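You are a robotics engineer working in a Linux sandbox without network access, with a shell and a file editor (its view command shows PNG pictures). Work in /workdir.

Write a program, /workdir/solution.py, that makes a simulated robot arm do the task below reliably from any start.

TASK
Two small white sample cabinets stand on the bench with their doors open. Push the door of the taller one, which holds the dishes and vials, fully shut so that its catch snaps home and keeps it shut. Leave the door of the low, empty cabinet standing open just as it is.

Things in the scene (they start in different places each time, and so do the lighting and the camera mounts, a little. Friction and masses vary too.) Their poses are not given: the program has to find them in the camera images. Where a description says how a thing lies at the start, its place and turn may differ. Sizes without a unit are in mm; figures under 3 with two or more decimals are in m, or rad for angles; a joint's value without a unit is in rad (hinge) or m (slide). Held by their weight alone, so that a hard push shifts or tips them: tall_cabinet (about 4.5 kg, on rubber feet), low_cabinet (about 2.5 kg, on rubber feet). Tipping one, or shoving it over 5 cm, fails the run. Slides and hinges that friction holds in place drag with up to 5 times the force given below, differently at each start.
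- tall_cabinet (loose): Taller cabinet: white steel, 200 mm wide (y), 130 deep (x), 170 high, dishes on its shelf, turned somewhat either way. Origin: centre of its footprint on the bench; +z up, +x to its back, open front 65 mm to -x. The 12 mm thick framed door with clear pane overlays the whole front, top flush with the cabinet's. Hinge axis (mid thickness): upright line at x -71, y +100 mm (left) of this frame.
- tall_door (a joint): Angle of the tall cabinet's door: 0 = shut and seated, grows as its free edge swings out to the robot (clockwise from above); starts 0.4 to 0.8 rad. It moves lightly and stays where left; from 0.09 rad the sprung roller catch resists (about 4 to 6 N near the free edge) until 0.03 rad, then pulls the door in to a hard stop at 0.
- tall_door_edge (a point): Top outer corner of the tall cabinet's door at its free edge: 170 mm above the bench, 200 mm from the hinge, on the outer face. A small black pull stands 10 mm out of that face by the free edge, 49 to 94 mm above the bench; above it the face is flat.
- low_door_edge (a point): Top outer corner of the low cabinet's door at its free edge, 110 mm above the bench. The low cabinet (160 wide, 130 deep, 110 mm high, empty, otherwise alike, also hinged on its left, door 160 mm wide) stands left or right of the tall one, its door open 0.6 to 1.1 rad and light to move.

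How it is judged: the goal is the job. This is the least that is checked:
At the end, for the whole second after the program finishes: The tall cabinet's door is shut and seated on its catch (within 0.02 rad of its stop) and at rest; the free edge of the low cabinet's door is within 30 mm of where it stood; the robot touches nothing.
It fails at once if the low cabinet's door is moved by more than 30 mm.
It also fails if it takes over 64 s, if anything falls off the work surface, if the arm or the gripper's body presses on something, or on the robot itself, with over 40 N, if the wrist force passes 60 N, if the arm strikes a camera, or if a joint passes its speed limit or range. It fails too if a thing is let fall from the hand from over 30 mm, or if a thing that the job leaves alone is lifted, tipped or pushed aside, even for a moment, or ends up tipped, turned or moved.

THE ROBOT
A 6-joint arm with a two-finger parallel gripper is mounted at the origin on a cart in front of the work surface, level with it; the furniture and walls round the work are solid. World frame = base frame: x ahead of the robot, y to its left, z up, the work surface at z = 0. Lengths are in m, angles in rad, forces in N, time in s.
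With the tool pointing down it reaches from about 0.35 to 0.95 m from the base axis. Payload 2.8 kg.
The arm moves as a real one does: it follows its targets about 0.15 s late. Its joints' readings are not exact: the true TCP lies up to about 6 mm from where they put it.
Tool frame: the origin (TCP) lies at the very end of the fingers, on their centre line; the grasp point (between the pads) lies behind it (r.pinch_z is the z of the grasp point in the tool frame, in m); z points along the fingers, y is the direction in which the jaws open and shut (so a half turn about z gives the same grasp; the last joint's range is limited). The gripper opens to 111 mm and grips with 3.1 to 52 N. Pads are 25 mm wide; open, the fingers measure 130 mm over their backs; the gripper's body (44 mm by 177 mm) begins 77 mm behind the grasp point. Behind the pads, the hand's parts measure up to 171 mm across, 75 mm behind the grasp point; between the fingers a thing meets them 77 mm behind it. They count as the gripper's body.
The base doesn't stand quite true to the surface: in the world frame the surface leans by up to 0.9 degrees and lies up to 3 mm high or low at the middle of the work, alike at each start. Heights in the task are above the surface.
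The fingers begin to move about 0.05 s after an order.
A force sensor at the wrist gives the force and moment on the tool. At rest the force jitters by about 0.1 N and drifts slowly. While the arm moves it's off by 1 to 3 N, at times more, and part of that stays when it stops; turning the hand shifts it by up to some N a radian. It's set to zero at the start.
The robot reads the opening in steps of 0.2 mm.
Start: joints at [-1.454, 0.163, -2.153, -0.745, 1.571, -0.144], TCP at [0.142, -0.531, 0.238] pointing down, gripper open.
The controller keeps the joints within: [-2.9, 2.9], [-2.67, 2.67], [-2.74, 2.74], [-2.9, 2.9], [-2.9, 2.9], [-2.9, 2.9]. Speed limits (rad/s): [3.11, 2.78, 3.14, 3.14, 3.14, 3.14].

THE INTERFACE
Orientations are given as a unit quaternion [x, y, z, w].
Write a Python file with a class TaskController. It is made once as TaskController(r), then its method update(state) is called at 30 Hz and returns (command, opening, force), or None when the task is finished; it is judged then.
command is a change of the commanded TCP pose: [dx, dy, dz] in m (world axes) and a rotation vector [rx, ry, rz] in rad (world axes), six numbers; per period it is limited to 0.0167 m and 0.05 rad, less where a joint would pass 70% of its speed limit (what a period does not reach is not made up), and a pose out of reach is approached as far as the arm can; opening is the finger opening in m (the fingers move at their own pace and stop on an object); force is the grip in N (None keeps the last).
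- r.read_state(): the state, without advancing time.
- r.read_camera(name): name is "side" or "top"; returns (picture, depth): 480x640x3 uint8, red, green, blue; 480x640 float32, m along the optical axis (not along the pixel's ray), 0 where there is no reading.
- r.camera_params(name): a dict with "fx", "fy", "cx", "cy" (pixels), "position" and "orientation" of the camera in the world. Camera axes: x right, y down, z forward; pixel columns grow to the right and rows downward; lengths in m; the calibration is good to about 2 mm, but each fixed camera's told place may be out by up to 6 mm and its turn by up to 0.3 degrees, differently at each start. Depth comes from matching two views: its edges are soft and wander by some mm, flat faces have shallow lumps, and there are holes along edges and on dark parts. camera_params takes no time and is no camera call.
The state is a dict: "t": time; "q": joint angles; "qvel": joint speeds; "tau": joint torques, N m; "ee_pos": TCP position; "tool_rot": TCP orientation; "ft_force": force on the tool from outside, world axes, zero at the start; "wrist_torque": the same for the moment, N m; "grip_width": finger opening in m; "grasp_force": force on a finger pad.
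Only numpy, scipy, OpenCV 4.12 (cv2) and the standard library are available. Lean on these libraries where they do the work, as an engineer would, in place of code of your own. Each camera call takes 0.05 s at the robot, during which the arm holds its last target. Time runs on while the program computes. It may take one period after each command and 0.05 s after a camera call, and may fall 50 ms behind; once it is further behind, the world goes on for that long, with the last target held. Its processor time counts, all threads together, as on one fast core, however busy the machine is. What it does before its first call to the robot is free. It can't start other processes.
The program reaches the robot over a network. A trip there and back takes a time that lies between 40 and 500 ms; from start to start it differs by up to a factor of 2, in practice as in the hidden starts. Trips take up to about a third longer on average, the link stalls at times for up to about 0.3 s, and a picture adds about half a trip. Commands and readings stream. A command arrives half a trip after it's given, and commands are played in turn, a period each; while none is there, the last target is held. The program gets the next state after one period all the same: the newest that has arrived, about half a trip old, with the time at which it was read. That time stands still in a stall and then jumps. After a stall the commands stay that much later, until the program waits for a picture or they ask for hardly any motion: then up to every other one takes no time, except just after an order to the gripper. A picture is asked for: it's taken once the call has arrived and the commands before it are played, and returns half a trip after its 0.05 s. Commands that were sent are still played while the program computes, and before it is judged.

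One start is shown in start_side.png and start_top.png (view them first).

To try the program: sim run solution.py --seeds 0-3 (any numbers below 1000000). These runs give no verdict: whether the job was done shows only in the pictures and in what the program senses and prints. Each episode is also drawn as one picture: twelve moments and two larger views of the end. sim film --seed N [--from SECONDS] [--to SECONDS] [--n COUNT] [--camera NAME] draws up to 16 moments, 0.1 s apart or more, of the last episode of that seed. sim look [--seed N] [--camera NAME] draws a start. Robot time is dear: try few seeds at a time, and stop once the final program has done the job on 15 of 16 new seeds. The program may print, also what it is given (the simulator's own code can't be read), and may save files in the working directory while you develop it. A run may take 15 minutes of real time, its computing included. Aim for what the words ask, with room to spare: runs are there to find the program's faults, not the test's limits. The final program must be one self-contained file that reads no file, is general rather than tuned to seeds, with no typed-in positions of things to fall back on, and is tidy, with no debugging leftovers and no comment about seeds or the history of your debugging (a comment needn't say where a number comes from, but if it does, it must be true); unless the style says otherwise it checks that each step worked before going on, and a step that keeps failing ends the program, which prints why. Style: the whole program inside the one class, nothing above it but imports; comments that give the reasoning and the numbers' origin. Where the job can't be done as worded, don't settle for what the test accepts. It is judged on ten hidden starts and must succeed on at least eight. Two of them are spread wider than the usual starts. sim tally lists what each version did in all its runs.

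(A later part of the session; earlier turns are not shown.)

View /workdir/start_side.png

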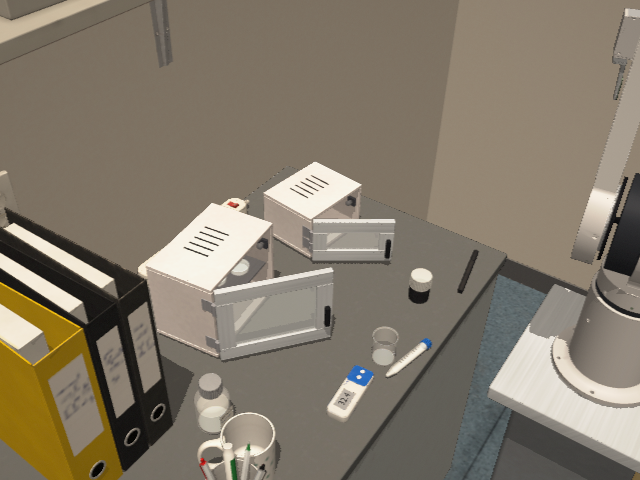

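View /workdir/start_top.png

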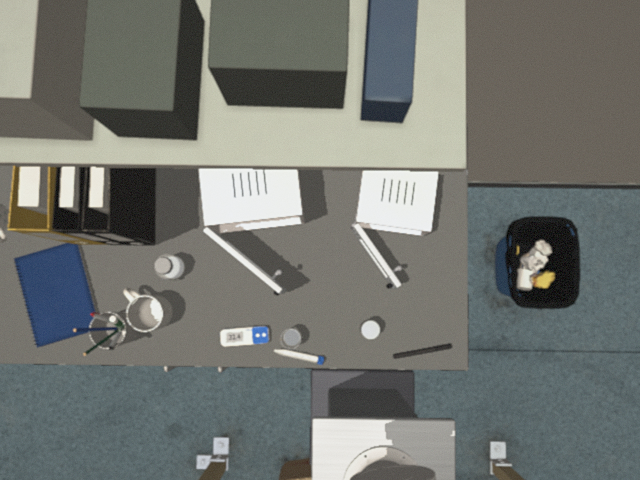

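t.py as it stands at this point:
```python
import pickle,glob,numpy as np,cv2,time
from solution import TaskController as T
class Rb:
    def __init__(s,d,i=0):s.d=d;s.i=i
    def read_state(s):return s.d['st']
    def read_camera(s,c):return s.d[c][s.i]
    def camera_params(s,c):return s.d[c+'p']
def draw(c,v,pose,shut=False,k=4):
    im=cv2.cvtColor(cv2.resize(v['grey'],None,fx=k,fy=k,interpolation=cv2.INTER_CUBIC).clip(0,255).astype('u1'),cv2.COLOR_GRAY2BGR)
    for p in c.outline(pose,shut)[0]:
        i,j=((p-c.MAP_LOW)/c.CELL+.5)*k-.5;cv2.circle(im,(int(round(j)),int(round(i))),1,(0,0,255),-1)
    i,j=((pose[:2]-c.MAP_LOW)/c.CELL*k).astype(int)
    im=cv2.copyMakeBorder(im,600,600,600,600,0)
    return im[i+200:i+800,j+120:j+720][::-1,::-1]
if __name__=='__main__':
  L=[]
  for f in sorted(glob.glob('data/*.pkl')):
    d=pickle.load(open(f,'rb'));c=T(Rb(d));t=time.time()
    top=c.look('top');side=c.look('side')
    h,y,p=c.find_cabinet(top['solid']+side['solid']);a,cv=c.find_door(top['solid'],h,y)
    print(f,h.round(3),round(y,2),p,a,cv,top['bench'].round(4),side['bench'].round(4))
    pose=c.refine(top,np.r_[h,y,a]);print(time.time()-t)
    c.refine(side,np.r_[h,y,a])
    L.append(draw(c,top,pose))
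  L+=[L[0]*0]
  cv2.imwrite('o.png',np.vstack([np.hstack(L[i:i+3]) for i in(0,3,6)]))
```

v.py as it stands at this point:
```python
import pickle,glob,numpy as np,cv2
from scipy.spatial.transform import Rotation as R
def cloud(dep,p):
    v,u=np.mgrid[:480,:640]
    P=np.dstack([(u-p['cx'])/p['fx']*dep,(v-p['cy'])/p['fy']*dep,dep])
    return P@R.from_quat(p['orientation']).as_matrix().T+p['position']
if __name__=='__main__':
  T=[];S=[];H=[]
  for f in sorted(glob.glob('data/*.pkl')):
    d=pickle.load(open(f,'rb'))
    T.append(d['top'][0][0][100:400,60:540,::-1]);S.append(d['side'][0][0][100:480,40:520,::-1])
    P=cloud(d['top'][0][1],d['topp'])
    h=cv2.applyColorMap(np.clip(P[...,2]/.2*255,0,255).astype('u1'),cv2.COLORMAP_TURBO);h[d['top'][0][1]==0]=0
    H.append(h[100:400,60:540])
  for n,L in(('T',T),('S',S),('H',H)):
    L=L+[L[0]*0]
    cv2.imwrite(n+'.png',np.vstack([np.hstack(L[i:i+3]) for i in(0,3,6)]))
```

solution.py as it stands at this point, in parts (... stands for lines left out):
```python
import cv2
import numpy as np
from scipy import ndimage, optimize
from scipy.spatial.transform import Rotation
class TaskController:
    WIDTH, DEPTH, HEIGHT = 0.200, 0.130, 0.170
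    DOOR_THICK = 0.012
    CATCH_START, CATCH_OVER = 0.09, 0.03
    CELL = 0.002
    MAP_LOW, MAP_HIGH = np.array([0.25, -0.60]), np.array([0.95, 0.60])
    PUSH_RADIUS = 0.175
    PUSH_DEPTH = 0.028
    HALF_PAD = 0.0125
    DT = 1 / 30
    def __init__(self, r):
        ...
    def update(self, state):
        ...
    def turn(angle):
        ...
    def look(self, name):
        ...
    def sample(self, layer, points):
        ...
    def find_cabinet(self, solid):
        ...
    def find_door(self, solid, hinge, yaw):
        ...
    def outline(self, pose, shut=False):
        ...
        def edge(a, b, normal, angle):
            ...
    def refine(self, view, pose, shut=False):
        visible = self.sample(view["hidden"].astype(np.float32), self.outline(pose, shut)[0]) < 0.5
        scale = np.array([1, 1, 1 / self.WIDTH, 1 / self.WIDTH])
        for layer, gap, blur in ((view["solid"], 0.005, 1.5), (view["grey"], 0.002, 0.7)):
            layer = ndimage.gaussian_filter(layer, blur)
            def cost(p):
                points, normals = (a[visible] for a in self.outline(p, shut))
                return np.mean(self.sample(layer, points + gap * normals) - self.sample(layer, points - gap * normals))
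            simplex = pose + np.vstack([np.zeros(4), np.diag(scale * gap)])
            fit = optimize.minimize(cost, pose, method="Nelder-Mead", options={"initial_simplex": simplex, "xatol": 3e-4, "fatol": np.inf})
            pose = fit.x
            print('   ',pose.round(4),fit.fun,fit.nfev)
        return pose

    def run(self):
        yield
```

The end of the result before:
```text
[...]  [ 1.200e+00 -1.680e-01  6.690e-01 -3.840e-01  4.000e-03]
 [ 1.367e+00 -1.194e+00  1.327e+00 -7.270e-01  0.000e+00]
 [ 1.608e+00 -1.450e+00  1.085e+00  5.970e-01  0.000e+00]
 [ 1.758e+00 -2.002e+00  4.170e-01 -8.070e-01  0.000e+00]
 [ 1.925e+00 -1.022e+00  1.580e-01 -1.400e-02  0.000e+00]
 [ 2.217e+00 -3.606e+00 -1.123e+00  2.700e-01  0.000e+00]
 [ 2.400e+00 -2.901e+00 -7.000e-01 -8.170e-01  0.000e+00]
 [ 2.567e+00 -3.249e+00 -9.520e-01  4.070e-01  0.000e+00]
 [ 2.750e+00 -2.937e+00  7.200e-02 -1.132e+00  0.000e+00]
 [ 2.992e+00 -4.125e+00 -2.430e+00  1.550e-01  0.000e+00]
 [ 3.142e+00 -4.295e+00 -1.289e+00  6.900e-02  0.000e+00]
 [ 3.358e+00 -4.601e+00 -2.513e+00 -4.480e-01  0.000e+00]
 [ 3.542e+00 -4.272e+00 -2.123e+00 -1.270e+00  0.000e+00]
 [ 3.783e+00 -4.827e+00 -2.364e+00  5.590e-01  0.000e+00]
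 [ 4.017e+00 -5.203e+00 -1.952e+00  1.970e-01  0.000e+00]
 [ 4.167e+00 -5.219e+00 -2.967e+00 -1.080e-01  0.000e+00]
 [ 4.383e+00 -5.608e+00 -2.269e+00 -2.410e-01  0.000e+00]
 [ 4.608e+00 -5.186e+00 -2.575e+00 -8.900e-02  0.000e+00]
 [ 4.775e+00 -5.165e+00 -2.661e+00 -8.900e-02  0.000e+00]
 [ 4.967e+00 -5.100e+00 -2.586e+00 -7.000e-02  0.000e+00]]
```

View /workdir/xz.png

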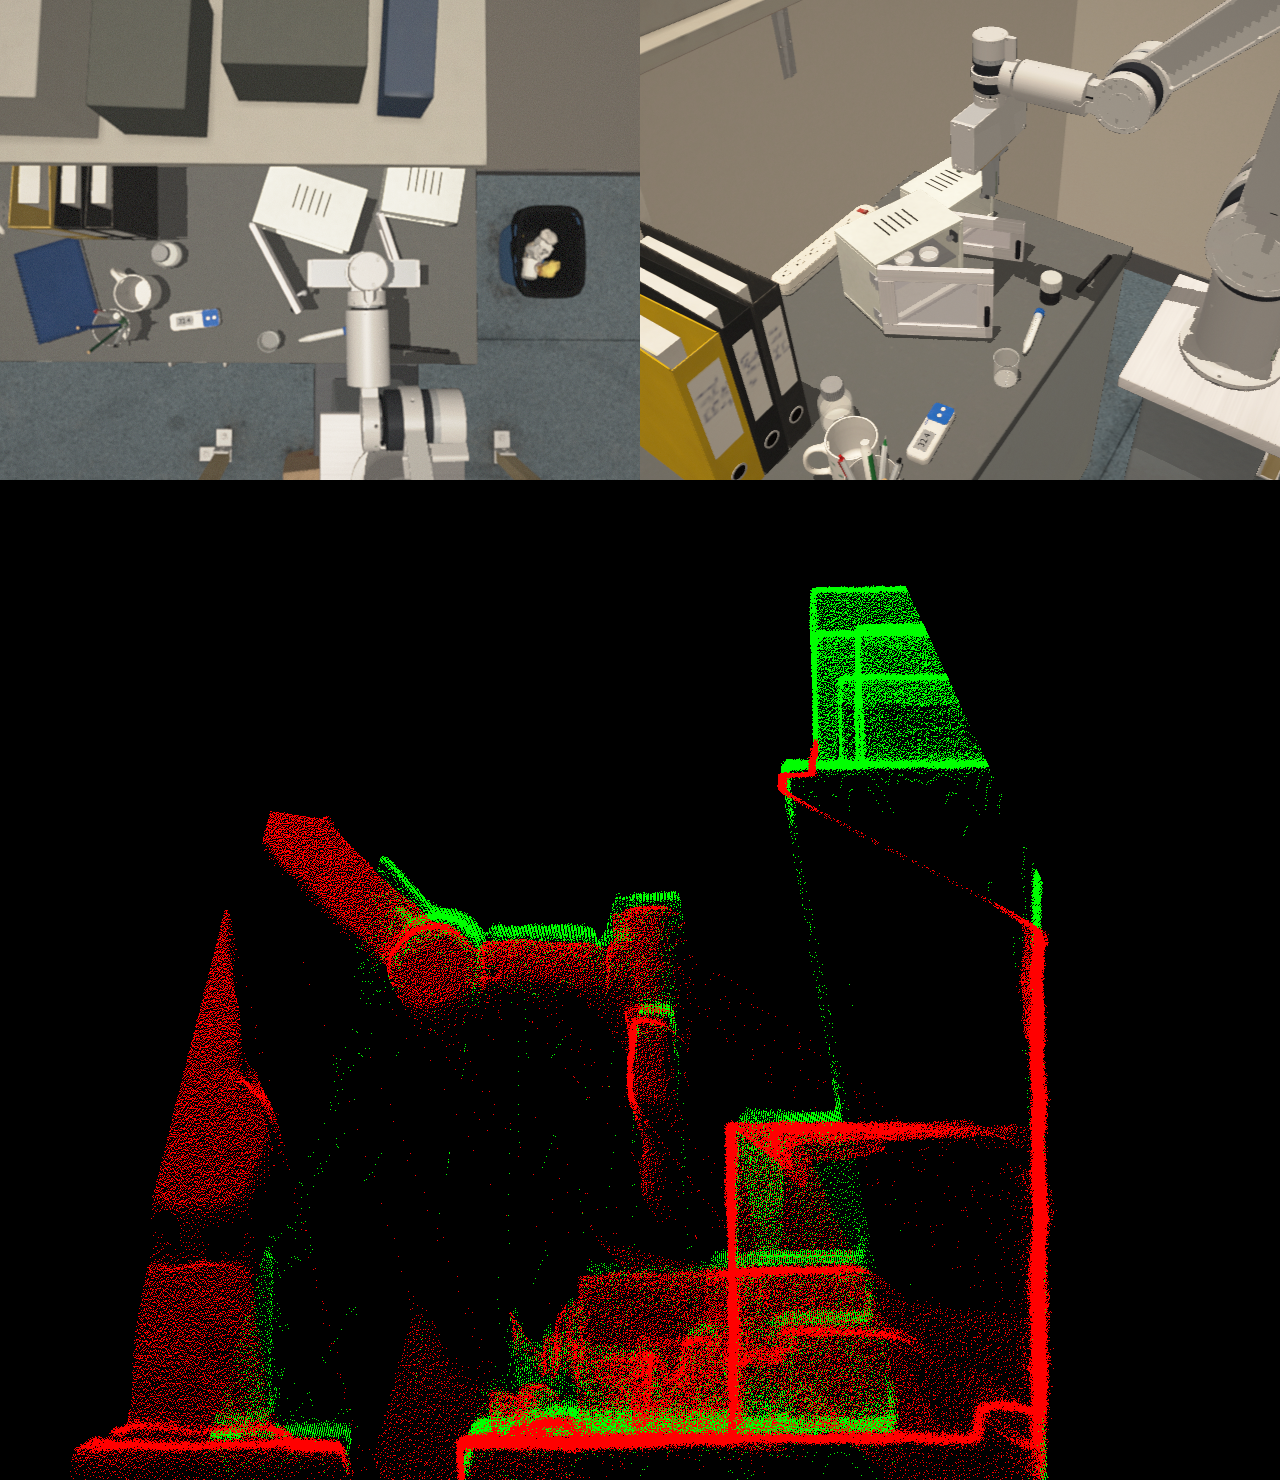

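```bash
cd /workdir; python3 - <<'E'
s=open('solution.py').read()
s=s[:s.index("    def run(self):")].replace("            print('   ',pose.round(4),fit.fun,fit.nfev)\n","")
s+='''
    def step(self, pos, yaw):
        rot = Rotation.from_euler("xz", [np.pi, yaw])
        command = np.r_[pos - self.pos, (rot * self.rot.inv()).as_rotvec()]
        self.pos, self.rot, self.yaw = np.array(pos), rot, yaw
        return command, 0.0, 20.0
    def follow(self, path, seconds):
        n = max(int(seconds / self.DT), 6)
        for i in range(1, n + 1):
            u = i / n
            yield self.step(*path(u * u * (3 - 2 * u)))
    def hold(self, n):
        for _ in range(n): yield self.step(self.pos, self.yaw)
    def run(self):
        import pickle,os
        top=self.look('top');side=self.look('side')
        h,y,p=self.find_cabinet(top['solid']+side['solid']);a,cv=self.find_door(top['solid'],h,y)
        pose=self.refine(top,np.r_[h,y,a]);print(pose)
        def at(a,z):
            return np.r_[pose[:2]+self.turn(pose[2]-a)@[-0.0185,-self.PUSH_RADIUS],z]
        z=self.HEIGHT-self.PUSH_DEPTH+0.003
        a0=pose[3]+0.17
        p0=self.pos.copy();p1=at(a0,0.23);y0=self.rot.as_euler('xyz')[2];y1=pose[2]-a0
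        pol=lambda p,y:np.array([np.hypot(*p[:2]),np.arctan2(p[1],p[0]),p[2],y])
        A,B=pol(p0,y0),pol(p1,y1)
        def path(u):
            r,b,z,y=A+u*(B-A);return np.array([r*np.cos(b),r*np.sin(b),z]),y
        yield from self.follow(path,4)
        yield from self.follow(lambda u:(at(a0,.23+u*(z-.23)),y1),2)
        yield from self.follow(lambda u:(at(a0+u*(.2-a0),z),y1+u*(pose[2]-.05-y1)),4)
        yield from self.hold(40)
        n=np.r_[self.turn(pose[2]-.05)[:,0],0];shut=at(0,z);f0=self.state['ft_force'].copy();m0=self.state['wrist_torque'].copy()
        L=[];seen=False;drop=False
        while True:
            s=self.state;f=-(s['ft_force']-f0)@n
            L.append([s['t'],(self.pos-shut)@n*1e3,(s['ee_pos']-shut)@n*1e3,f,(s['wrist_torque']-m0)@np.cross(n,[0,0,1])])
            if f>8 or L[-1][1]>10:break
            yield self.step(self.pos+n*.003*self.DT,self.yaw)
        for i in range(60):
            s=self.state;f=-(s['ft_force']-f0)@n
            L.append([s['t'],(self.pos-shut)@n*1e3,(s['ee_pos']-shut)@n*1e3,f,(s['wrist_torque']-m0)@np.cross(n,[0,0,1])])
            yield self.step(self.pos-n*.015*self.DT,self.yaw)
        np.save('log_%.3f.npy'%pose[1],np.array(L))
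        p=self.pos.copy()
        yield from self.follow(lambda u:(p+[0,0,.08*u],self.yaw),1)
        A,B=pol(self.pos,self.yaw),pol(p0,y0)
        yield from self.follow(path,4)
        d={c:[self.r.read_camera(c)] for c in('top','side')}
        for c in('top','side'):d[c+'p']=self.r.camera_params(c)
        d['st']=self.state;d['pose']=pose;pickle.dump(d,open('end_%.3f.pkl'%pose[1],'wb'))
'''
open('exp.py','w').write(s)
E
sim run exp.py --seeds 0-2
cat > pl.py <<'E'
import numpy as np,cv2,glob,sys
I=[]
for f in sys.argv[1:]:
    L=np.load(f);im=np.full((330,1300,3),255,'u1')
    X=lambda x:((x+40)*24).astype(int);Y=lambda y:(270-y*16).astype(int)
    for x in np.arange(-40,15,5):cv2.line(im,(X(x),0),(X(x),330),(220,)*3);cv2.putText(im,str(x),(X(x),325),0,.4,0)
    for y in np.arange(-2,17,2):cv2.line(im,(0,Y(y)),(1300,Y(y)),(220,)*3);cv2.putText(im,str(y),(0,Y(y)),0,.4,0)
    k=L[:,1].argmax()+15
    cv2.polylines(im,[np.c_[X(L[k:,2]),Y(L[k:,3])].astype('i4')],0,(200,200,255))
    cv2.polylines(im,[np.c_[X(L[:k+1,2]),Y(L[:k+1,3])].astype('i4')],0,(0,0,255))
    cv2.polylines(im,[np.c_[X(L[:k,2]),Y(L[:k,4]/.15)].astype('i4')],0,(0,160,0))
    cv2.polylines(im,[np.c_[X(L[:k,2]),Y((L[:k,1]-L[:k,2]))].astype('i4')],0,(255,0,0))
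    cv2.putText(im,f,(60,20),0,.5,0);I.append(im)
cv2.imwrite('p.png',np.vstack(I))
E
python3 pl.py log_*.npy
```

View /workdir/p.png

```text
seed 0: ran (35.18 s, 1.19 s of it while the program computed)
  peaks (forces smoothed over 0.04 s; joint_speed as a share of its limit): {'wrist_N': 38.98, 'joint_speed': 0.23}
  printed:
    [ 0.55821836  0.29896755 -0.30489376  0.77451519]
seed 1: ran (36.54 s, 0.7 s of it while the program computed)
  peaks (forces smoothed over 0.04 s; joint_speed as a share of its limit): {'wrist_N': 26.82, 'joint_speed': 0.15}
  printed:
    [0.54974283 0.10587436 0.18990714 0.7215165 ]
seed 2: ran (34.14 s, 0.78 s of it while the program computed)
  peaks (forces smoothed over 0.04 s; joint_speed as a share of its limit): {'wrist_N': 31.81, 'joint_speed': 0.22}
  printed:
    [0.54162985 0.40523382 0.23874973 0.66334767]
seed 0 drawn, picture: /workdir/pics/film_12_0.png
seed 1 drawn, picture: /workdir/pics/film_12_1.png
seed 2 drawn, picture: /workdir/pics/film_12_2.png
3 run
```

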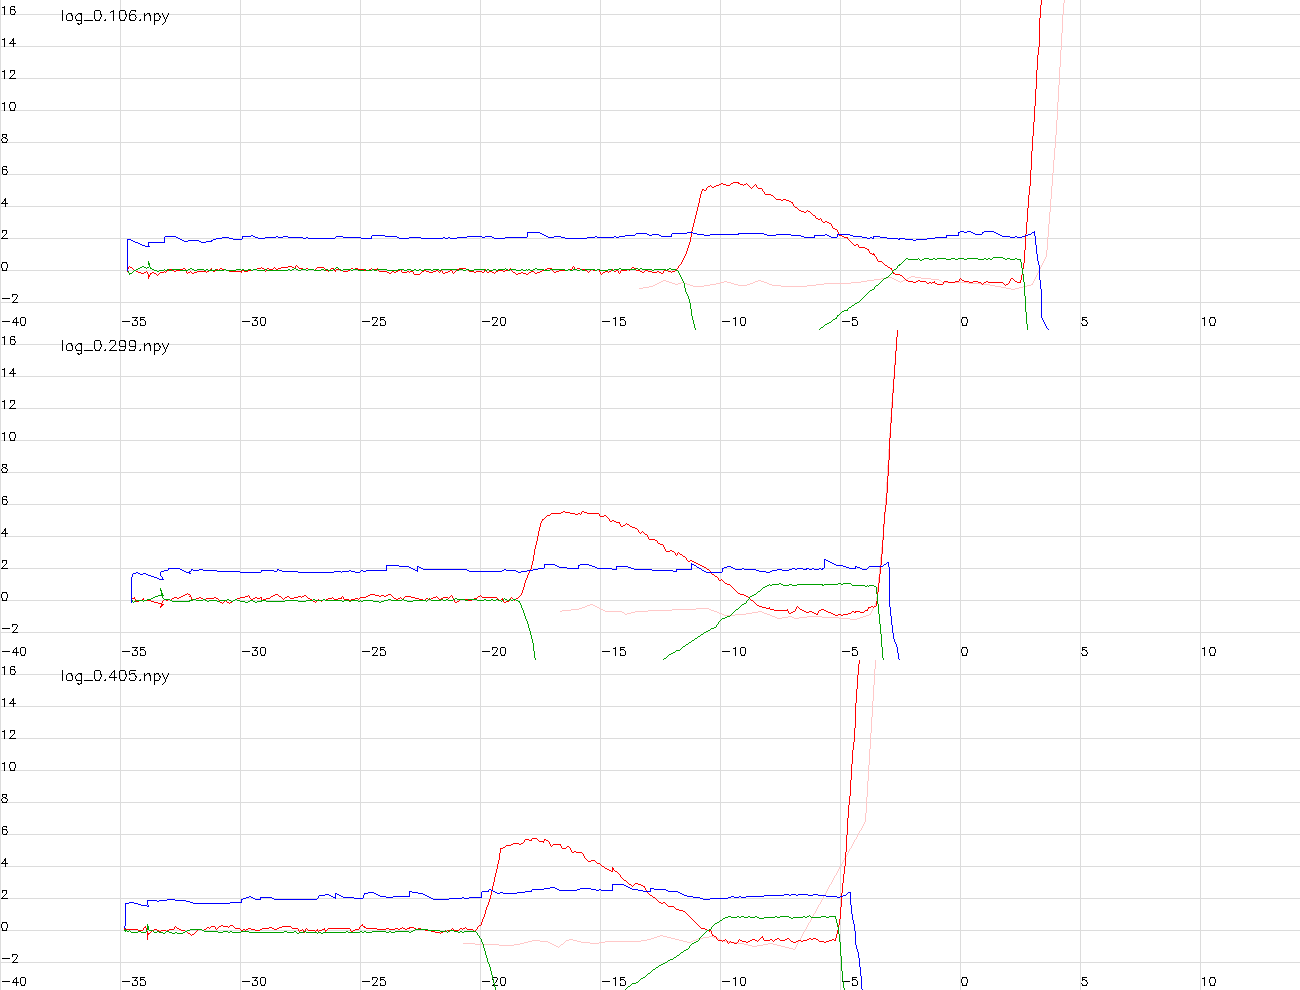

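View /workdir/pics/film_12_0.png

```bash
cd /workdir; cat > solution.py <<'E'
import cv2
import numpy as np
from scipy import ndimage, optimize
from scipy.spatial.transform import Rotation


class TaskController:
    """Shuts the tall cabinet's door with the side of the closed fingers.

    The cameras give the hinge, the cabinet's turn and the door's angle. The
    fingers point down and push on the door's top rail, so the whole hand stays
    above the low cabinet and its door. Cameras and arm together can be a
    centimetre out, so the last stretch goes by touch: the place where the catch
    starts to resist tells how far to go on for it to snap home without the door
    being driven into its stop. A last picture checks the result.

    A "pose" is [hinge x, hinge y, cabinet's yaw, door's angle].
    """

    # From the task: the tall cabinet, its door, the robot and the limits.
    WIDTH, DEPTH, HEIGHT = 0.200, 0.130, 0.170
    DOOR_THICK = 0.012
    SHUT_WITHIN = 0.02
    PAD_WIDTH = 0.025
    TIME_LIMIT = 64.0
    DT = 1 / 30

    # Plan-view maps: a cell is about a pixel of the top camera, and the area
    # runs from the bench's front edge to the wall, across the arm's reach.
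    CELL = 0.002
    MAP_LOW, MAP_HIGH = np.array([0.25, -0.60]), np.array([0.95, 0.60])

    # Near the free edge for leverage, with 25 mm left for errors of position.
    PUSH_RADIUS = 0.175
    # About midway between the tops of the low door (110 mm) and the tall one
    # (170 mm), and so above the pull (94 mm) as well.
    PUSH_HEIGHT = 0.142
    # 60 mm over the cabinet. The wrist, measured at 0.30 m above the TCP, then
    # passes 0.1 m under the wall shelf.
    TRAVEL_HEIGHT = 0.230
    # The fingers come down this far round from the door: 30 mm of air.
    STANDOFF_ANGLE = 0.17
    # The catch starts at 0.09 rad; slowing here leaves 21 mm for errors.
    CREEP_ANGLE = 0.21
    CREEP_SPEED = 0.005
    # The target never leads the latest reading by more than this. It is less
    # than SNAP_TRAVEL, so a late reading cannot carry the hand into the stop.
    MAX_LEAD = 0.006
    # Well over the sensor's noise when creeping, well under the catch's 4 N.
    CATCH_FELT = 2.5
    # Measured at PUSH_RADIUS: the door jumps away from the fingers about 9.5 mm
    # after the catch is felt, and they would meet it at its stop at about 14 mm.
    SNAP_TRAVEL = 0.0115
    # Twice the catch's force, and under the 19 N or so that would rock the
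    # cabinet (4.5 kg, 65 mm from its back edge, pushed about 150 mm up).
    FORCE_LIMIT = 12.0
    # A repeated attempt, with its final picture, has to fit in this time.
    ATTEMPT_TIME = 29.0

    def __init__(self, r):
        self.r = r
        self.state = r.read_state()
        self.pos = np.array(self.state["ee_pos"], float)
        self.rot = Rotation.from_quat(self.state["tool_rot"])
        self.yaw = self.rot.as_euler("xyz")[2]
        self.home = (self.pos, self.yaw)
        self.job = self.run()

    def update(self, state):
        self.state = state
        try:
            return next(self.job, None)
        except RuntimeError as why:
            print("Stopped:", why)
            return None

    # ---------------------------------------------------------------- the job

    def run(self):
        """The whole job, as a generator that yields one command a period."""
        pose, bench = self.survey()
        print(f"Hinge at {pose[:2].round(3)}, cabinet turned {pose[2]:.2f} rad, door open {pose[3]:.2f} rad.")
        while True:
            try:
                yield from self.push_door(pose, bench)
            except RuntimeError as why:
                print("Push broken off:", why)
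            yield from self.withdraw()
            pose[3] = self.measure_door(self.look("top"), pose)
            if abs(pose[3]) < self.SHUT_WITHIN:
                print(f"Door seen shut ({pose[3]:.3f} rad).")
                return
            print(f"Door seen ajar ({pose[3]:.3f} rad).")
            if self.state["t"] + self.ATTEMPT_TIME > self.TIME_LIMIT:
                raise RuntimeError("the door is not shut and no time is left for another push")

    def push_door(self, pose, bench):
        hinge, cabinet_yaw, door = pose[:2], pose[2], pose[3]
        floor = bench @ [*hinge, 1]

        def at(angle, height=self.PUSH_HEIGHT):
            """The TCP whose pads' edges touch the door's outer face at this angle."""
            offset = [-(self.DOOR_THICK + self.PAD_WIDTH) / 2, -self.PUSH_RADIUS]
            return np.r_[hinge + self.turn(cabinet_yaw - angle) @ offset, floor + height]

        # The tool's x axis stays about normal to the door, which keeps the hand's
        # long side along it. It ends square to the door in the middle of the catch.
        first = max(door + self.STANDOFF_ANGLE, self.CREEP_ANGLE)
        first_yaw, last_yaw = cabinet_yaw - first, cabinet_yaw - 0.05
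        swing = first - self.CREEP_ANGLE

        yield from self.travel(at(first, self.TRAVEL_HEIGHT), first_yaw)
        zero = yield from self.settle()
        yield from self.line(at(first), 1.5, zero)
        # Slow enough (35 mm/s on average) for the light door not to be thrown ahead.
        yield from self.follow(lambda u: (at(first - u * swing), first_yaw + u * (last_yaw - first_yaw)),
                               max(swing * self.PUSH_RADIUS / 0.035, 0.7), zero)
        yield from self.snap_catch(at(0))

    def snap_catch(self, shut):
        """Creep through the catch. `shut` is the TCP at which the cameras expect the stop."""
        # Turning the hand shifts the force reading, so it is zeroed here and the
        # hand goes straight on without turning.
        zero = yield from self.settle()
        inward = np.r_[self.turn(self.yaw)[:, 0], 0]
        start, start_read = self.pos, np.array(self.state["ee_pos"])
        # Twice the usual error beyond the expected start of the catch lies inside this.
        search_end = (shut - start) @ inward + 0.005
        sent, goal, waited = 0.0, search_end, 0
        places, forces = [], []
        while waited < 15:
            places.append((self.state["ee_pos"] - start_read) @ inward)
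            forces.append((zero - self.state["ft_force"]) @ inward)
            peak = max(forces)
            if peak > self.FORCE_LIMIT:
                raise RuntimeError(f"the door resists with {peak:.0f} N")
            if peak > self.CATCH_FELT:
                # The catch's front is steep. Taking it at half the peak keeps the
                # hinge's own drag from being mistaken for it.
                onset = places[np.argmax(np.array(forces) > max(self.CATCH_FELT, peak / 2))]
                goal = onset + self.SNAP_TRAVEL
            if len(places) * self.DT > 16:
                raise RuntimeError("the hand makes no headway at the catch")
            waited = waited + 1 if places[-1] > goal - 0.001 else 0
            sent = max(sent, min(sent + self.CREEP_SPEED * self.DT, places[-1] + self.MAX_LEAD, goal))
            yield self.step(start + sent * inward, self.yaw)
        if peak <= self.CATCH_FELT:
            raise RuntimeError("the catch was not felt")
        if peak - forces[-1] < self.CATCH_FELT:
            raise RuntimeError("the catch did not let go")
        print(f"Catch snapped home after a peak of {peak:.1f} N.")

    def withdraw(self):
        """Back off the door, rise, and return to the start, out of the cameras' way."""
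        if self.pos[2] < self.TRAVEL_HEIGHT - 0.02:
            yield from self.line(self.pos - 0.015 * np.r_[self.turn(self.yaw)[:, 0], 0], 0.6)
            yield from self.line(np.r_[self.pos[:2], self.TRAVEL_HEIGHT], 0.8)
        yield from self.travel(*self.home)
        yield from self.settle()

    # ----------------------------------------------------------------- motion

    @staticmethod
    def turn(angle):
        c, s = np.cos(angle), np.sin(angle)
        return np.array([[c, -s], [s, c]])

    def step(self, pos, yaw):
        """The command that puts the target at `pos`, fingers closed and pointing down."""
        rot = Rotation.from_euler("xz", [np.pi, yaw])
        command = np.r_[pos - self.pos, (rot * self.rot.inv()).as_rotvec()]
        self.pos, self.rot, self.yaw = pos, rot, yaw
        return command, 0.0, 20.0

    def follow(self, path, seconds, zero=None):
        """Ease along path(0..1) -> (position, yaw); given a force `zero`, stop at an obstacle."""
        for u in np.linspace(0, 1, int(seconds / self.DT) + 1)[1:]:
            if zero is not None and np.linalg.norm(self.state["ft_force"] - zero) > self.FORCE_LIMIT:
                raise RuntimeError("the hand met an obstacle")
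            yield self.step(*path(u * u * (3 - 2 * u)))

    def line(self, goal, seconds, zero=None):
        start, yaw = self.pos, self.yaw
        yield from self.follow(lambda u: (start + u * (goal - start), yaw), seconds, zero)

    def travel(self, goal, yaw):
        """Swing round the base, as a straight line could pass inside the arm's reach."""
        a, b = (np.array([np.hypot(*p[:2]), np.arctan2(p[1], p[0]), p[2], turn])
                for p, turn in ((self.pos, self.yaw), (goal, yaw)))

        def path(u):
            radius, bearing, z, turn = a + u * (b - a)
            return np.array([radius * np.cos(bearing), radius * np.sin(bearing), z]), turn

        # 0.7 rad/s on average keeps well inside the limits on a period's command.
        yield from self.follow(path, max(np.abs(b - a)[[1, 3]].max() / 0.7, 1.5))

    def settle(self):
        """Wait until the arm is seen at rest on its target; return the force read there."""
        forces = {}
        for _ in range(120):
            there = np.linalg.norm(self.state["ee_pos"] - self.pos) < 0.003
            if there and np.abs(self.state["qvel"]).max() < 0.01:
                # Keyed by time, so that a reading repeated in a stall counts once.
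                forces[self.state["t"]] = self.state["ft_force"]
                if len(forces) == 8:
                    return np.mean(list(forces.values()), axis=0)
            yield self.step(self.pos, self.yaw)
        raise RuntimeError("the arm did not come to rest on its target")

    # ----------------------------------------------------------------- vision

    def survey(self):
        """Return the tall cabinet's pose and the bench's plane."""
        for _ in range(3):
            # The wall shelf hides the cabinet's back from above, so the side view
            # helps to find it. The top view has the clearer edges and sets the pose.
            top, side = self.look("top"), self.look("side")
            try:
                hinge, yaw = self.find_cabinet(top["solid"] + side["solid"])
                door = self.find_door(top["solid"], hinge, yaw)
                return self.refine(top, np.r_[hinge, yaw, door]), (top["bench"] + side["bench"]) / 2
            except RuntimeError as why:
                print("Survey failed:", why)
        raise RuntimeError("the tall cabinet and its door were not found")

    def look(self, name):
        """Take a picture and redraw it as plan-view maps at the tall cabinet's height.

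        "solid" is +1 where a surface lies at that height, -1 where the camera sees
        through to something lower, and 0 where it cannot tell; "hidden" marks what
        higher things cover; "grey" is the brightness.
        """
        picture, depth = self.r.read_camera(name)
        cam = self.r.camera_params(name)
        origin = np.asarray(cam["position"])
        axes = Rotation.from_quat(cam["orientation"]).as_matrix()
        v, u = np.indices(depth.shape)
        rays = np.dstack([(u - cam["cx"]) / cam["fx"], (v - cam["cy"]) / cam["fy"], np.ones(depth.shape)])
        cloud = (rays * depth[..., None]) @ axes.T + origin

        # Heights count from the bench as this camera sees it, which cancels both
        # the bench's lean and the camera's error in height.
        bench = self.fit_bench(cloud[::4, ::4][depth[::4, ::4] > 0])
        above = cloud[..., 2] - cloud[..., :2] @ bench[:2] - bench[2] - self.HEIGHT
        above[depth <= 0] = np.nan

        x, y = np.meshgrid(*(np.arange(a, b, self.CELL) for a, b in zip(self.MAP_LOW, self.MAP_HIGH)), indexing="ij")
        seen = (np.dstack([x, y, bench[0] * x + bench[1] * y + bench[2] + self.HEIGHT]) - origin) @ axes
        u = (cam["fx"] * seen[..., 0] / seen[..., 2] + cam["cx"]).astype(np.float32)
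        v = (cam["fy"] * seen[..., 1] / seen[..., 2] + cam["cy"]).astype(np.float32)
        above = cv2.remap(above.astype(np.float32), u, v, cv2.INTER_NEAREST, borderValue=np.nan)
        grey = cv2.remap(cv2.cvtColor(picture, cv2.COLOR_RGB2GRAY).astype(np.float32), u, v, cv2.INTER_LINEAR)

        # The bands part at half the 60 mm between the two cabinets' tops. Depth
        # edges are soft, so a 10 mm rim round higher things is not trusted.
        solid = (np.abs(above) < 0.025).astype(np.float32) - (above < -0.035)
        hidden = ndimage.binary_dilation(above > 0.04, iterations=5)
        solid[hidden] = 0
        return {"solid": solid, "hidden": hidden.astype(np.float32), "grey": grey, "bench": bench}

    def fit_bench(self, points):
        """Fit z = a x + b y + c in ever narrower bands round z = 0, shedding the clutter."""
        points = points[np.all((points[:, :2] > self.MAP_LOW) & (points[:, :2] < self.MAP_HIGH), axis=1)]
        design = np.c_[points[:, :2], np.ones(len(points))]
        bench = np.zeros(3)
        for band in (0.025, 0.012, 0.006, 0.004):
            near = np.abs(points[:, 2] - design @ bench) < band
            if near.sum() < 300:
                raise RuntimeError("the bench is not in view")
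            bench = np.linalg.lstsq(design[near], points[near, 2], rcond=None)[0]
        return bench

    def sample(self, layer, points):
        return ndimage.map_coordinates(layer, ((points - self.MAP_LOW) / self.CELL).T, order=1)

    def find_cabinet(self, solid):
        """Match the cabinet's top, with 20 mm of air round it, at all turns that face the robot."""
        cells = np.stack(np.mgrid[-75:76, -75:76], axis=-1) * self.CELL
        matches = []
        for yaw in np.arange(-1.0, 1.01, 0.04):
            outside = np.max(np.abs(cells @ self.turn(yaw)) - [self.DEPTH / 2, self.WIDTH / 2], axis=-1)
            template = np.select([outside < 0, outside < 0.02], [1, -1]).astype(np.float32)
            score = cv2.filter2D(solid, -1, template, borderType=cv2.BORDER_CONSTANT)
            _, peak, _, (column, row) = cv2.minMaxLoc(score)
            matches.append((peak, row, column, yaw))
        peak, row, column, yaw = max(matches)
        # Empty space scores below zero; ask for one full view's worth of the top.
        if peak < self.WIDTH * self.DEPTH / self.CELL ** 2:
            raise RuntimeError("nothing has the tall cabinet's size and height")
        centre = self.MAP_LOW + self.CELL * np.array([row, column])
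        return centre + self.turn(yaw) @ [-(self.DEPTH + self.DOOR_THICK) / 2, self.WIDTH / 2], yaw

    def door_cover(self, solid, hinge, yaw, angles):
        """The mean of `solid` over the outer two thirds of the door's top, for each angle."""
        strip = np.array([(a, -b) for a in (-0.004, 0, 0.004) for b in np.linspace(0.07, 0.19, 40)])
        return np.array([np.mean(self.sample(solid, hinge + strip @ self.turn(yaw - a).T)) for a in angles])

    def find_door(self, solid, hinge, yaw):
        angles = np.arange(0.15, 1.4, 0.01)
        cover = ndimage.gaussian_filter1d(self.door_cover(solid, hinge, yaw, angles), 2)
        # Air gives -1; the thin door, blurred in the depth picture, only about 0.3.
        if cover.max() < -0.5:
            raise RuntimeError("no open door at the hinge")
        return angles[np.argmax(cover)]

    def edge(self, hinge, yaw, a, b, normal):
        """Points 3 mm apart from a to b, given in a frame at the hinge, and their normals."""
        count = int(np.linalg.norm(np.subtract(a, b)) / 0.003)
        rot = self.turn(yaw).T
        return hinge + np.linspace(a, b, count) @ rot, np.tile(normal @ rot, (count, 1))

    def outline(self, pose):
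        """The edges of the cabinet's top and the open door's, bar the crowded bit at the hinge."""
        t, w, d = self.DOOR_THICK / 2, self.WIDTH, self.DEPTH
        body, door = pose[2], pose[2] - pose[3]
        edges = [self.edge(pose[:2], *e) for e in (
            (body, (t, 0), (t + d, 0), (0, 1)),
            (body, (t, -w), (t + d, -w), (0, -1)),
            (body, (t + d, 0), (t + d, -w), (1, 0)),
            (body, (t, -0.03), (t, -w), (-1, 0)),
            (door, (-t, -0.02), (-t, -w), (-1, 0)),
            (door, (t, -0.03), (t, -w), (1, 0)),
            (door, (-t, -w), (t, -w), (0, -1)))]
        return [np.vstack(part) for part in zip(*edges)]

    def contrast(self, layer, points, normals, gap):
        """How much higher the layer is just inside the edges than just outside."""
        return np.mean(self.sample(layer, points - gap * normals) - self.sample(layer, points + gap * normals))

    def refine(self, view, pose):
        """Pull the outline onto the soft depth edges, then onto the white top's sharp ones."""
        visible = self.sample(view["hidden"], self.outline(pose)[0]) < 0.5
        # A step in an angle moves the far edge as much as a step in position.
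        steps = np.vstack([np.zeros(4), np.diag([1, 1, 1 / self.WIDTH, 1 / self.WIDTH])])
        for name, gap, blur in (("solid", 0.005, 1.5), ("grey", 0.002, 0.7)):
            layer = ndimage.gaussian_filter(view[name], blur)
            pose = optimize.minimize(
                lambda p: -self.contrast(layer, *(part[visible] for part in self.outline(p)), gap),
                pose, method="Nelder-Mead",
                options={"initial_simplex": pose + gap * steps, "xatol": 3e-4, "fatol": np.inf}).x
        return pose

    def measure_door(self, view, pose):
        """The door's angle about the known hinge, from the outer edge of its top."""
        hinge, yaw, t = pose[:2], pose[2], self.DOOR_THICK / 2
        angles = np.arange(-0.04, 1.4, 0.003)
        # Depth rules out bright edges lower down; brightness then gives the detail.
        angles = angles[self.door_cover(view["solid"], hinge, yaw, angles) > -0.4]
        if len(angles) == 0:
            raise RuntimeError("the door is no longer in view")
        grey = ndimage.gaussian_filter(view["grey"], 0.7)
        edges = (self.edge(hinge, yaw - a, (-t, -0.02), (-t, -self.WIDTH), (-1, 0)) for a in angles)
        return angles[np.argmax([self.contrast(grey, *e, self.CELL) for e in edges])]
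E
cat > t2.py <<'E'
from t import *
from scipy import ndimage
for f in sorted(glob.glob('data/*.pkl')):
    d=pickle.load(open(f,'rb'));o=[]
    for i in range(3):
        c=T(Rb(d,i));p,b=c.survey();c.r.i=(i+1)%3;o.append(np.r_[p,c.measure_door(c.look('top'),p)-p[3]])
    print(f,np.mean(o,0).round(3),np.ptp(o,axis=0).round(4))
L=[]
for f in sorted(glob.glob('end*.pkl')):
    d=pickle.load(open(f,'rb'));c=T(Rb(d));v=c.look('top');p=d['pose'];p[3]=c.measure_door(v,p);print(f,p)
    c.outline=lambda p,s,o=c.outline:o(p)
    L.append(draw(c,v,p))
cv2.imwrite('o.png',np.hstack(L))
E
python3 t2.py
```

View /workdir/o.png

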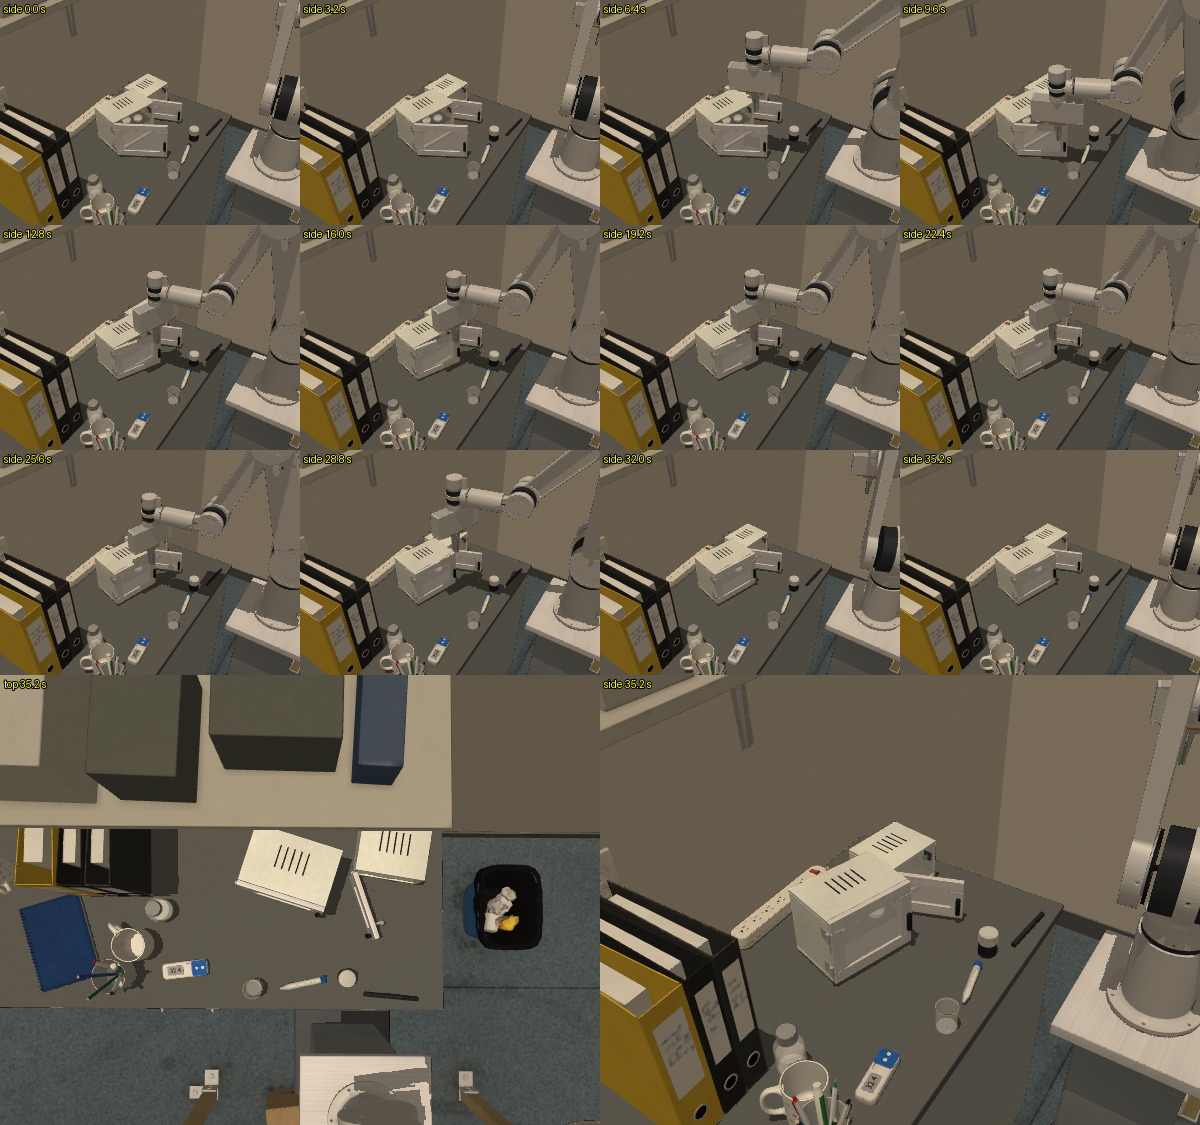

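```text
data/0_873.pkl [ 0.558  0.299 -0.305  0.774 -0.   ] [0.0001 0.0001 0.0006 0.001  0.0028]
data/1_877.pkl [ 0.54   0.046  0.329  0.605 -0.002] [0.0001 0.0002 0.0038 0.0039 0.0021]
data/2_874.pkl [ 0.55   0.106  0.191  0.722 -0.   ] [0.0001 0.     0.0004 0.0002 0.0002]
data/3_875.pkl [0.542 0.405 0.239 0.664 0.001] [0.     0.0001 0.0007 0.0006 0.0006]
data/4_911.pkl [ 0.583  0.333 -0.266  0.776 -0.003] [0.     0.     0.0005 0.0004 0.0004]
data/5_908.pkl [ 0.587  0.372 -0.334  0.619  0.   ] [0.0005 0.0004 0.0055 0.006  0.0017]
data/6_914.pkl [ 0.493  0.085  0.584  0.566 -0.   ] [0.     0.     0.0003 0.0001 0.0001]
data/7_917.pkl [ 0.595  0.198 -0.093  0.587 -0.   ] [0.0001 0.0001 0.0004 0.0008 0.0008]
end_0.106.pkl [ 0.54974283  0.10587436  0.18990714 -0.01      ]
end_0.299.pkl [ 0.55821836  0.29896755 -0.30489376  0.05      ]
end_0.405.pkl [ 0.54162985  0.40523382  0.23874973 -0.004     ]
```

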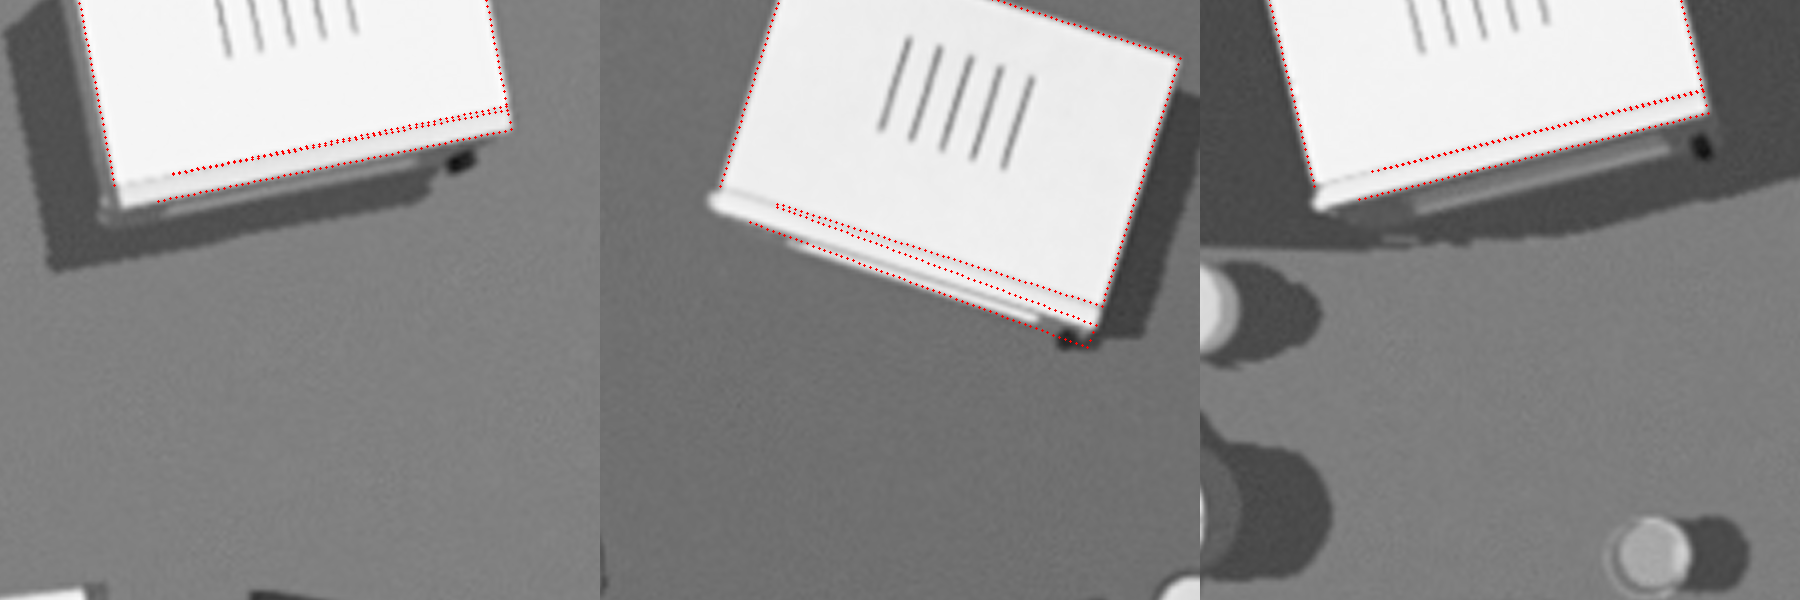

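```bash
cd /workdir; python3 - <<'E'
s=open('solution.py').read()
a=s.index("        grey = ndimage.gaussian_filter(view[\"grey\"], 0.7)\n        edges")
s=s[:a]+'''
        def fit(angle):
            # The bottom rail shows as a thin bright line just outside the top one.
            # Taking the darkest spot across the door's thickness tells them apart.
            points, normals = self.edge(hinge, yaw - angle, (-t, -self.WIDTH / 2), (-t, -self.WIDTH), (-1, 0))
            inside = np.min([self.sample(view["grey"], points - gap * normals)
                             for gap in np.linspace(0.002, 0.009, 5)], axis=0)
            return np.mean(inside - self.sample(view["grey"], points + 0.002 * normals))

        return max(angles, key=fit)
'''
s=s.replace("if abs(pose[3]) < self.SHUT_WITHIN","if pose[3] < self.SHUT_WITHIN")
s=s.replace('''        # Twice the usual error beyond the expected start of the catch lies inside this.
        search_end = (shut - start) @ inward + 0.005
        sent, goal, waited = 0.0, search_end, 0
''','''        # The search runs to 21 mm past the expected start of the catch. Once a snap
        # has been felt the door may be shut already, so a repeat goes no further.
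        end = shut + 0.005 * inward if self.snapped_at is None else self.snapped_at
        sent, goal, waited = 0.0, (end - start) @ inward, 0
''')
s=s.replace('''        print(f"Catch snapped''','''        self.snapped_at = self.pos
        print(f"Catch snapped''')
s=s.replace('''        self.job = self.run()''','''        self.snapped_at = None
        self.job = self.run()''')
open('solution.py','w').write(s)
E
python3 t2.py
cat > mk.py <<'E'
# development copy: the solution plus logging and before/after pictures
import sys
s=open('solution.py').read()
s=s.replace('''        if peak <= self.CATCH_FELT:
''','''        np.save('runs/log_%s.npy'%self.tag,np.c_[np.array(places)*0,np.arange(len(places)),np.array(places)*1e3+(start-shut)@inward*1e3,forces,np.array(places)*0])
        if peak>self.CATCH_FELT: print('onset',round((onset+(start-shut)@inward)*1e3,1),'end past onset',round((places[-1]-onset)*1e3,1),'last f',round(forces[-1],2),'t',self.state['t'])
        if peak <= self.CATCH_FELT:
''')
s=s.replace('''        picture, depth = self.r.read_camera(name)
''','''        picture, depth = self.r.read_camera(name)
        import pickle
        if not hasattr(self,'tag'): self.tag='%.5f'%self.r.camera_params('top')['position'][1];self.rec=[];print('tag',self.tag)
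        self.rec.append((name,picture,depth,self.r.camera_params(name),self.state));pickle.dump(self.rec,open('runs/%s.pkl'%self.tag,'wb'))
''')
open('dev.py','w').write(s)
E
mkdir -p runs; python3 mk.py; sim run dev.py --seeds 3-8
```

```text
data/0_873.pkl [ 0.558  0.299 -0.305  0.774  0.001] [0.0001 0.0001 0.0006 0.001  0.0022]
data/1_877.pkl [ 0.54   0.046  0.329  0.605 -0.   ] [0.0001 0.0002 0.0038 0.0039 0.0021]
data/2_874.pkl [ 0.55   0.106  0.191  0.722 -0.   ] [0.0001 0.     0.0004 0.0002 0.0002]
data/3_875.pkl [0.542 0.405 0.239 0.664 0.001] [0.     0.0001 0.0007 0.0006 0.0006]
data/4_911.pkl [ 0.583  0.333 -0.266  0.776 -0.003] [0.     0.     0.0005 0.0004 0.0004]
data/5_908.pkl [ 0.587  0.372 -0.334  0.619  0.   ] [0.0005 0.0004 0.0055 0.006  0.0017]
data/6_914.pkl [ 0.493  0.085  0.584  0.566 -0.   ] [0.     0.     0.0003 0.0001 0.0001]
data/7_917.pkl [ 0.595  0.198 -0.093  0.587 -0.   ] [0.0001 0.0001 0.0004 0.0008 0.0008]
end_0.106.pkl [ 0.54974283  0.10587436  0.18990714 -0.01      ]
end_0.299.pkl [ 0.55821836  0.29896755 -0.30489376  0.047     ]
end_0.405.pkl [ 0.54162985  0.40523382  0.23874973 -0.004     ]
seed 3: ran (38.77 s, 0.98 s of it while the program computed)
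  peaks (forces smoothed over 0.04 s; joint_speed as a share of its limit): {'wrist_N': 1.68, 'joint_speed': 0.31}
  printed:
    tag 0.13870
    Hinge at [0.54  0.046], cabinet turned 0.33 rad, door open 0.60 rad.
    Push broken off: the arm did not come to rest on its target
    Door seen ajar (0.602 rad).
    Push broken off: the arm did not come to rest on its target
    Door seen ajar (0.602 rad).
    Push broken off: the arm did not come to rest on its target
    Door seen ajar (0.602 rad).
    Push broken off: the arm did not come to rest on its target
    Door seen ajar (0.602 rad).
    Stopped: the door is not shut and no time is left for another push
seed 4: ran (47.99 s, 1.15 s of it while the program computed)
  peaks (forces smoothed over 0.04 s; joint_speed as a share of its limit): {'wrist_N': 2.69, 'joint_speed': 0.3}
  printed:
    tag 0.14498
    Hinge at [0.587 0.371], cabinet turned -0.33 rad, door open 0.62 rad.
    Push broken off: the arm did not come to rest on its target
    Door seen ajar (0.623 rad).
    Push broken off: the arm did not come to rest on its target
    Door seen ajar (0.623 rad).
    Push broken off: the arm did not come to rest on its target
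    Door seen ajar (0.623 rad).
    Push broken off: the arm did not come to rest on its target
    Door seen ajar (0.623 rad).
    Stopped: the door is not shut and no time is left for another push
seed 5: ran (37.27 s, 0.88 s of it while the program computed)
  peaks (forces smoothed over 0.04 s; joint_speed as a share of its limit): {'wrist_N': 2.06, 'joint_speed': 0.31}
  printed:
    tag 0.14503
    Hinge at [0.583 0.333], cabinet turned -0.27 rad, door open 0.78 rad.
    Push broken off: the arm did not come to rest on its target
    Door seen ajar (0.773 rad).
    Push broken off: the arm did not come to rest on its target
    Door seen ajar (0.773 rad).
    Push broken off: the arm did not come to rest on its target
    Door seen ajar (0.773 rad).
    Stopped: the door is not shut and no time is left for another push
seed 6: ran (39.37 s, 0.93 s of it while the program computed)
  peaks (forces smoothed over 0.04 s; joint_speed as a share of its limit): {'wrist_N': 2.41, 'joint_speed': 0.31}
  printed:
    tag 0.12630
    Hinge at [0.493 0.085], cabinet turned 0.58 rad, door open 0.57 rad.
    Push broken off: the arm did not come to rest on its target
    Door seen ajar (0.566 rad).
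    Push broken off: the arm did not come to rest on its target
    Door seen ajar (0.566 rad).
    Push broken off: the arm did not come to rest on its target
    Door seen ajar (0.566 rad).
    Push broken off: the arm did not come to rest on its target
    Door seen ajar (0.566 rad).
    Stopped: the door is not shut and no time is left for another push
seed 7: ran (41.92 s, 0.81 s of it while the program computed)
  peaks (forces smoothed over 0.04 s; joint_speed as a share of its limit): {'wrist_N': 1.58, 'joint_speed': 0.31}
  printed:
    tag 0.15570
    Hinge at [0.595 0.198], cabinet turned -0.09 rad, door open 0.59 rad.
    Push broken off: the arm did not come to rest on its target
    Door seen ajar (0.587 rad).
    Push broken off: the arm did not come to rest on its target
    Door seen ajar (0.587 rad).
    Push broken off: the arm did not come to rest on its target
    Door seen ajar (0.587 rad).
    Push broken off: the arm did not come to rest on its target
    Door seen ajar (0.587 rad).
    Stopped: the door is not shut and no time is left for another push
seed 8: ran (44.01 s, 0.78 s of it while the program computed)
  peaks (forces smoothed over 0.04 s; joint_speed as a share of its limit): {'wrist_N': 1.94, 'joint_speed': 0.32}
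  printed:
    tag 0.15152
    Hinge at [0.546 0.239], cabinet turned 0.20 rad, door open 0.75 rad.
    Push broken off: the arm did not come to rest on its target
    Door seen ajar (0.746 rad).
    Push broken off: the arm did not come to rest on its target
    Door seen ajar (0.746 rad).
    Push broken off: the arm did not come to rest on its target
    Door seen ajar (0.746 rad).
    Push broken off: the arm did not come to rest on its target
    Door seen ajar (0.746 rad).
    Stopped: the door is not shut and no time is left for another push
seed 3 drawn, picture: /workdir/pics/film_18_3.png
seed 4 drawn, picture: /workdir/pics/film_18_4.png
seed 5 drawn, picture: /workdir/pics/film_18_5.png
seed 6 drawn, picture: /workdir/pics/film_18_6.png
seed 7 drawn, picture: /workdir/pics/film_18_7.png
seed 8 drawn, picture: /workdir/pics/film_18_8.png
6 run
```

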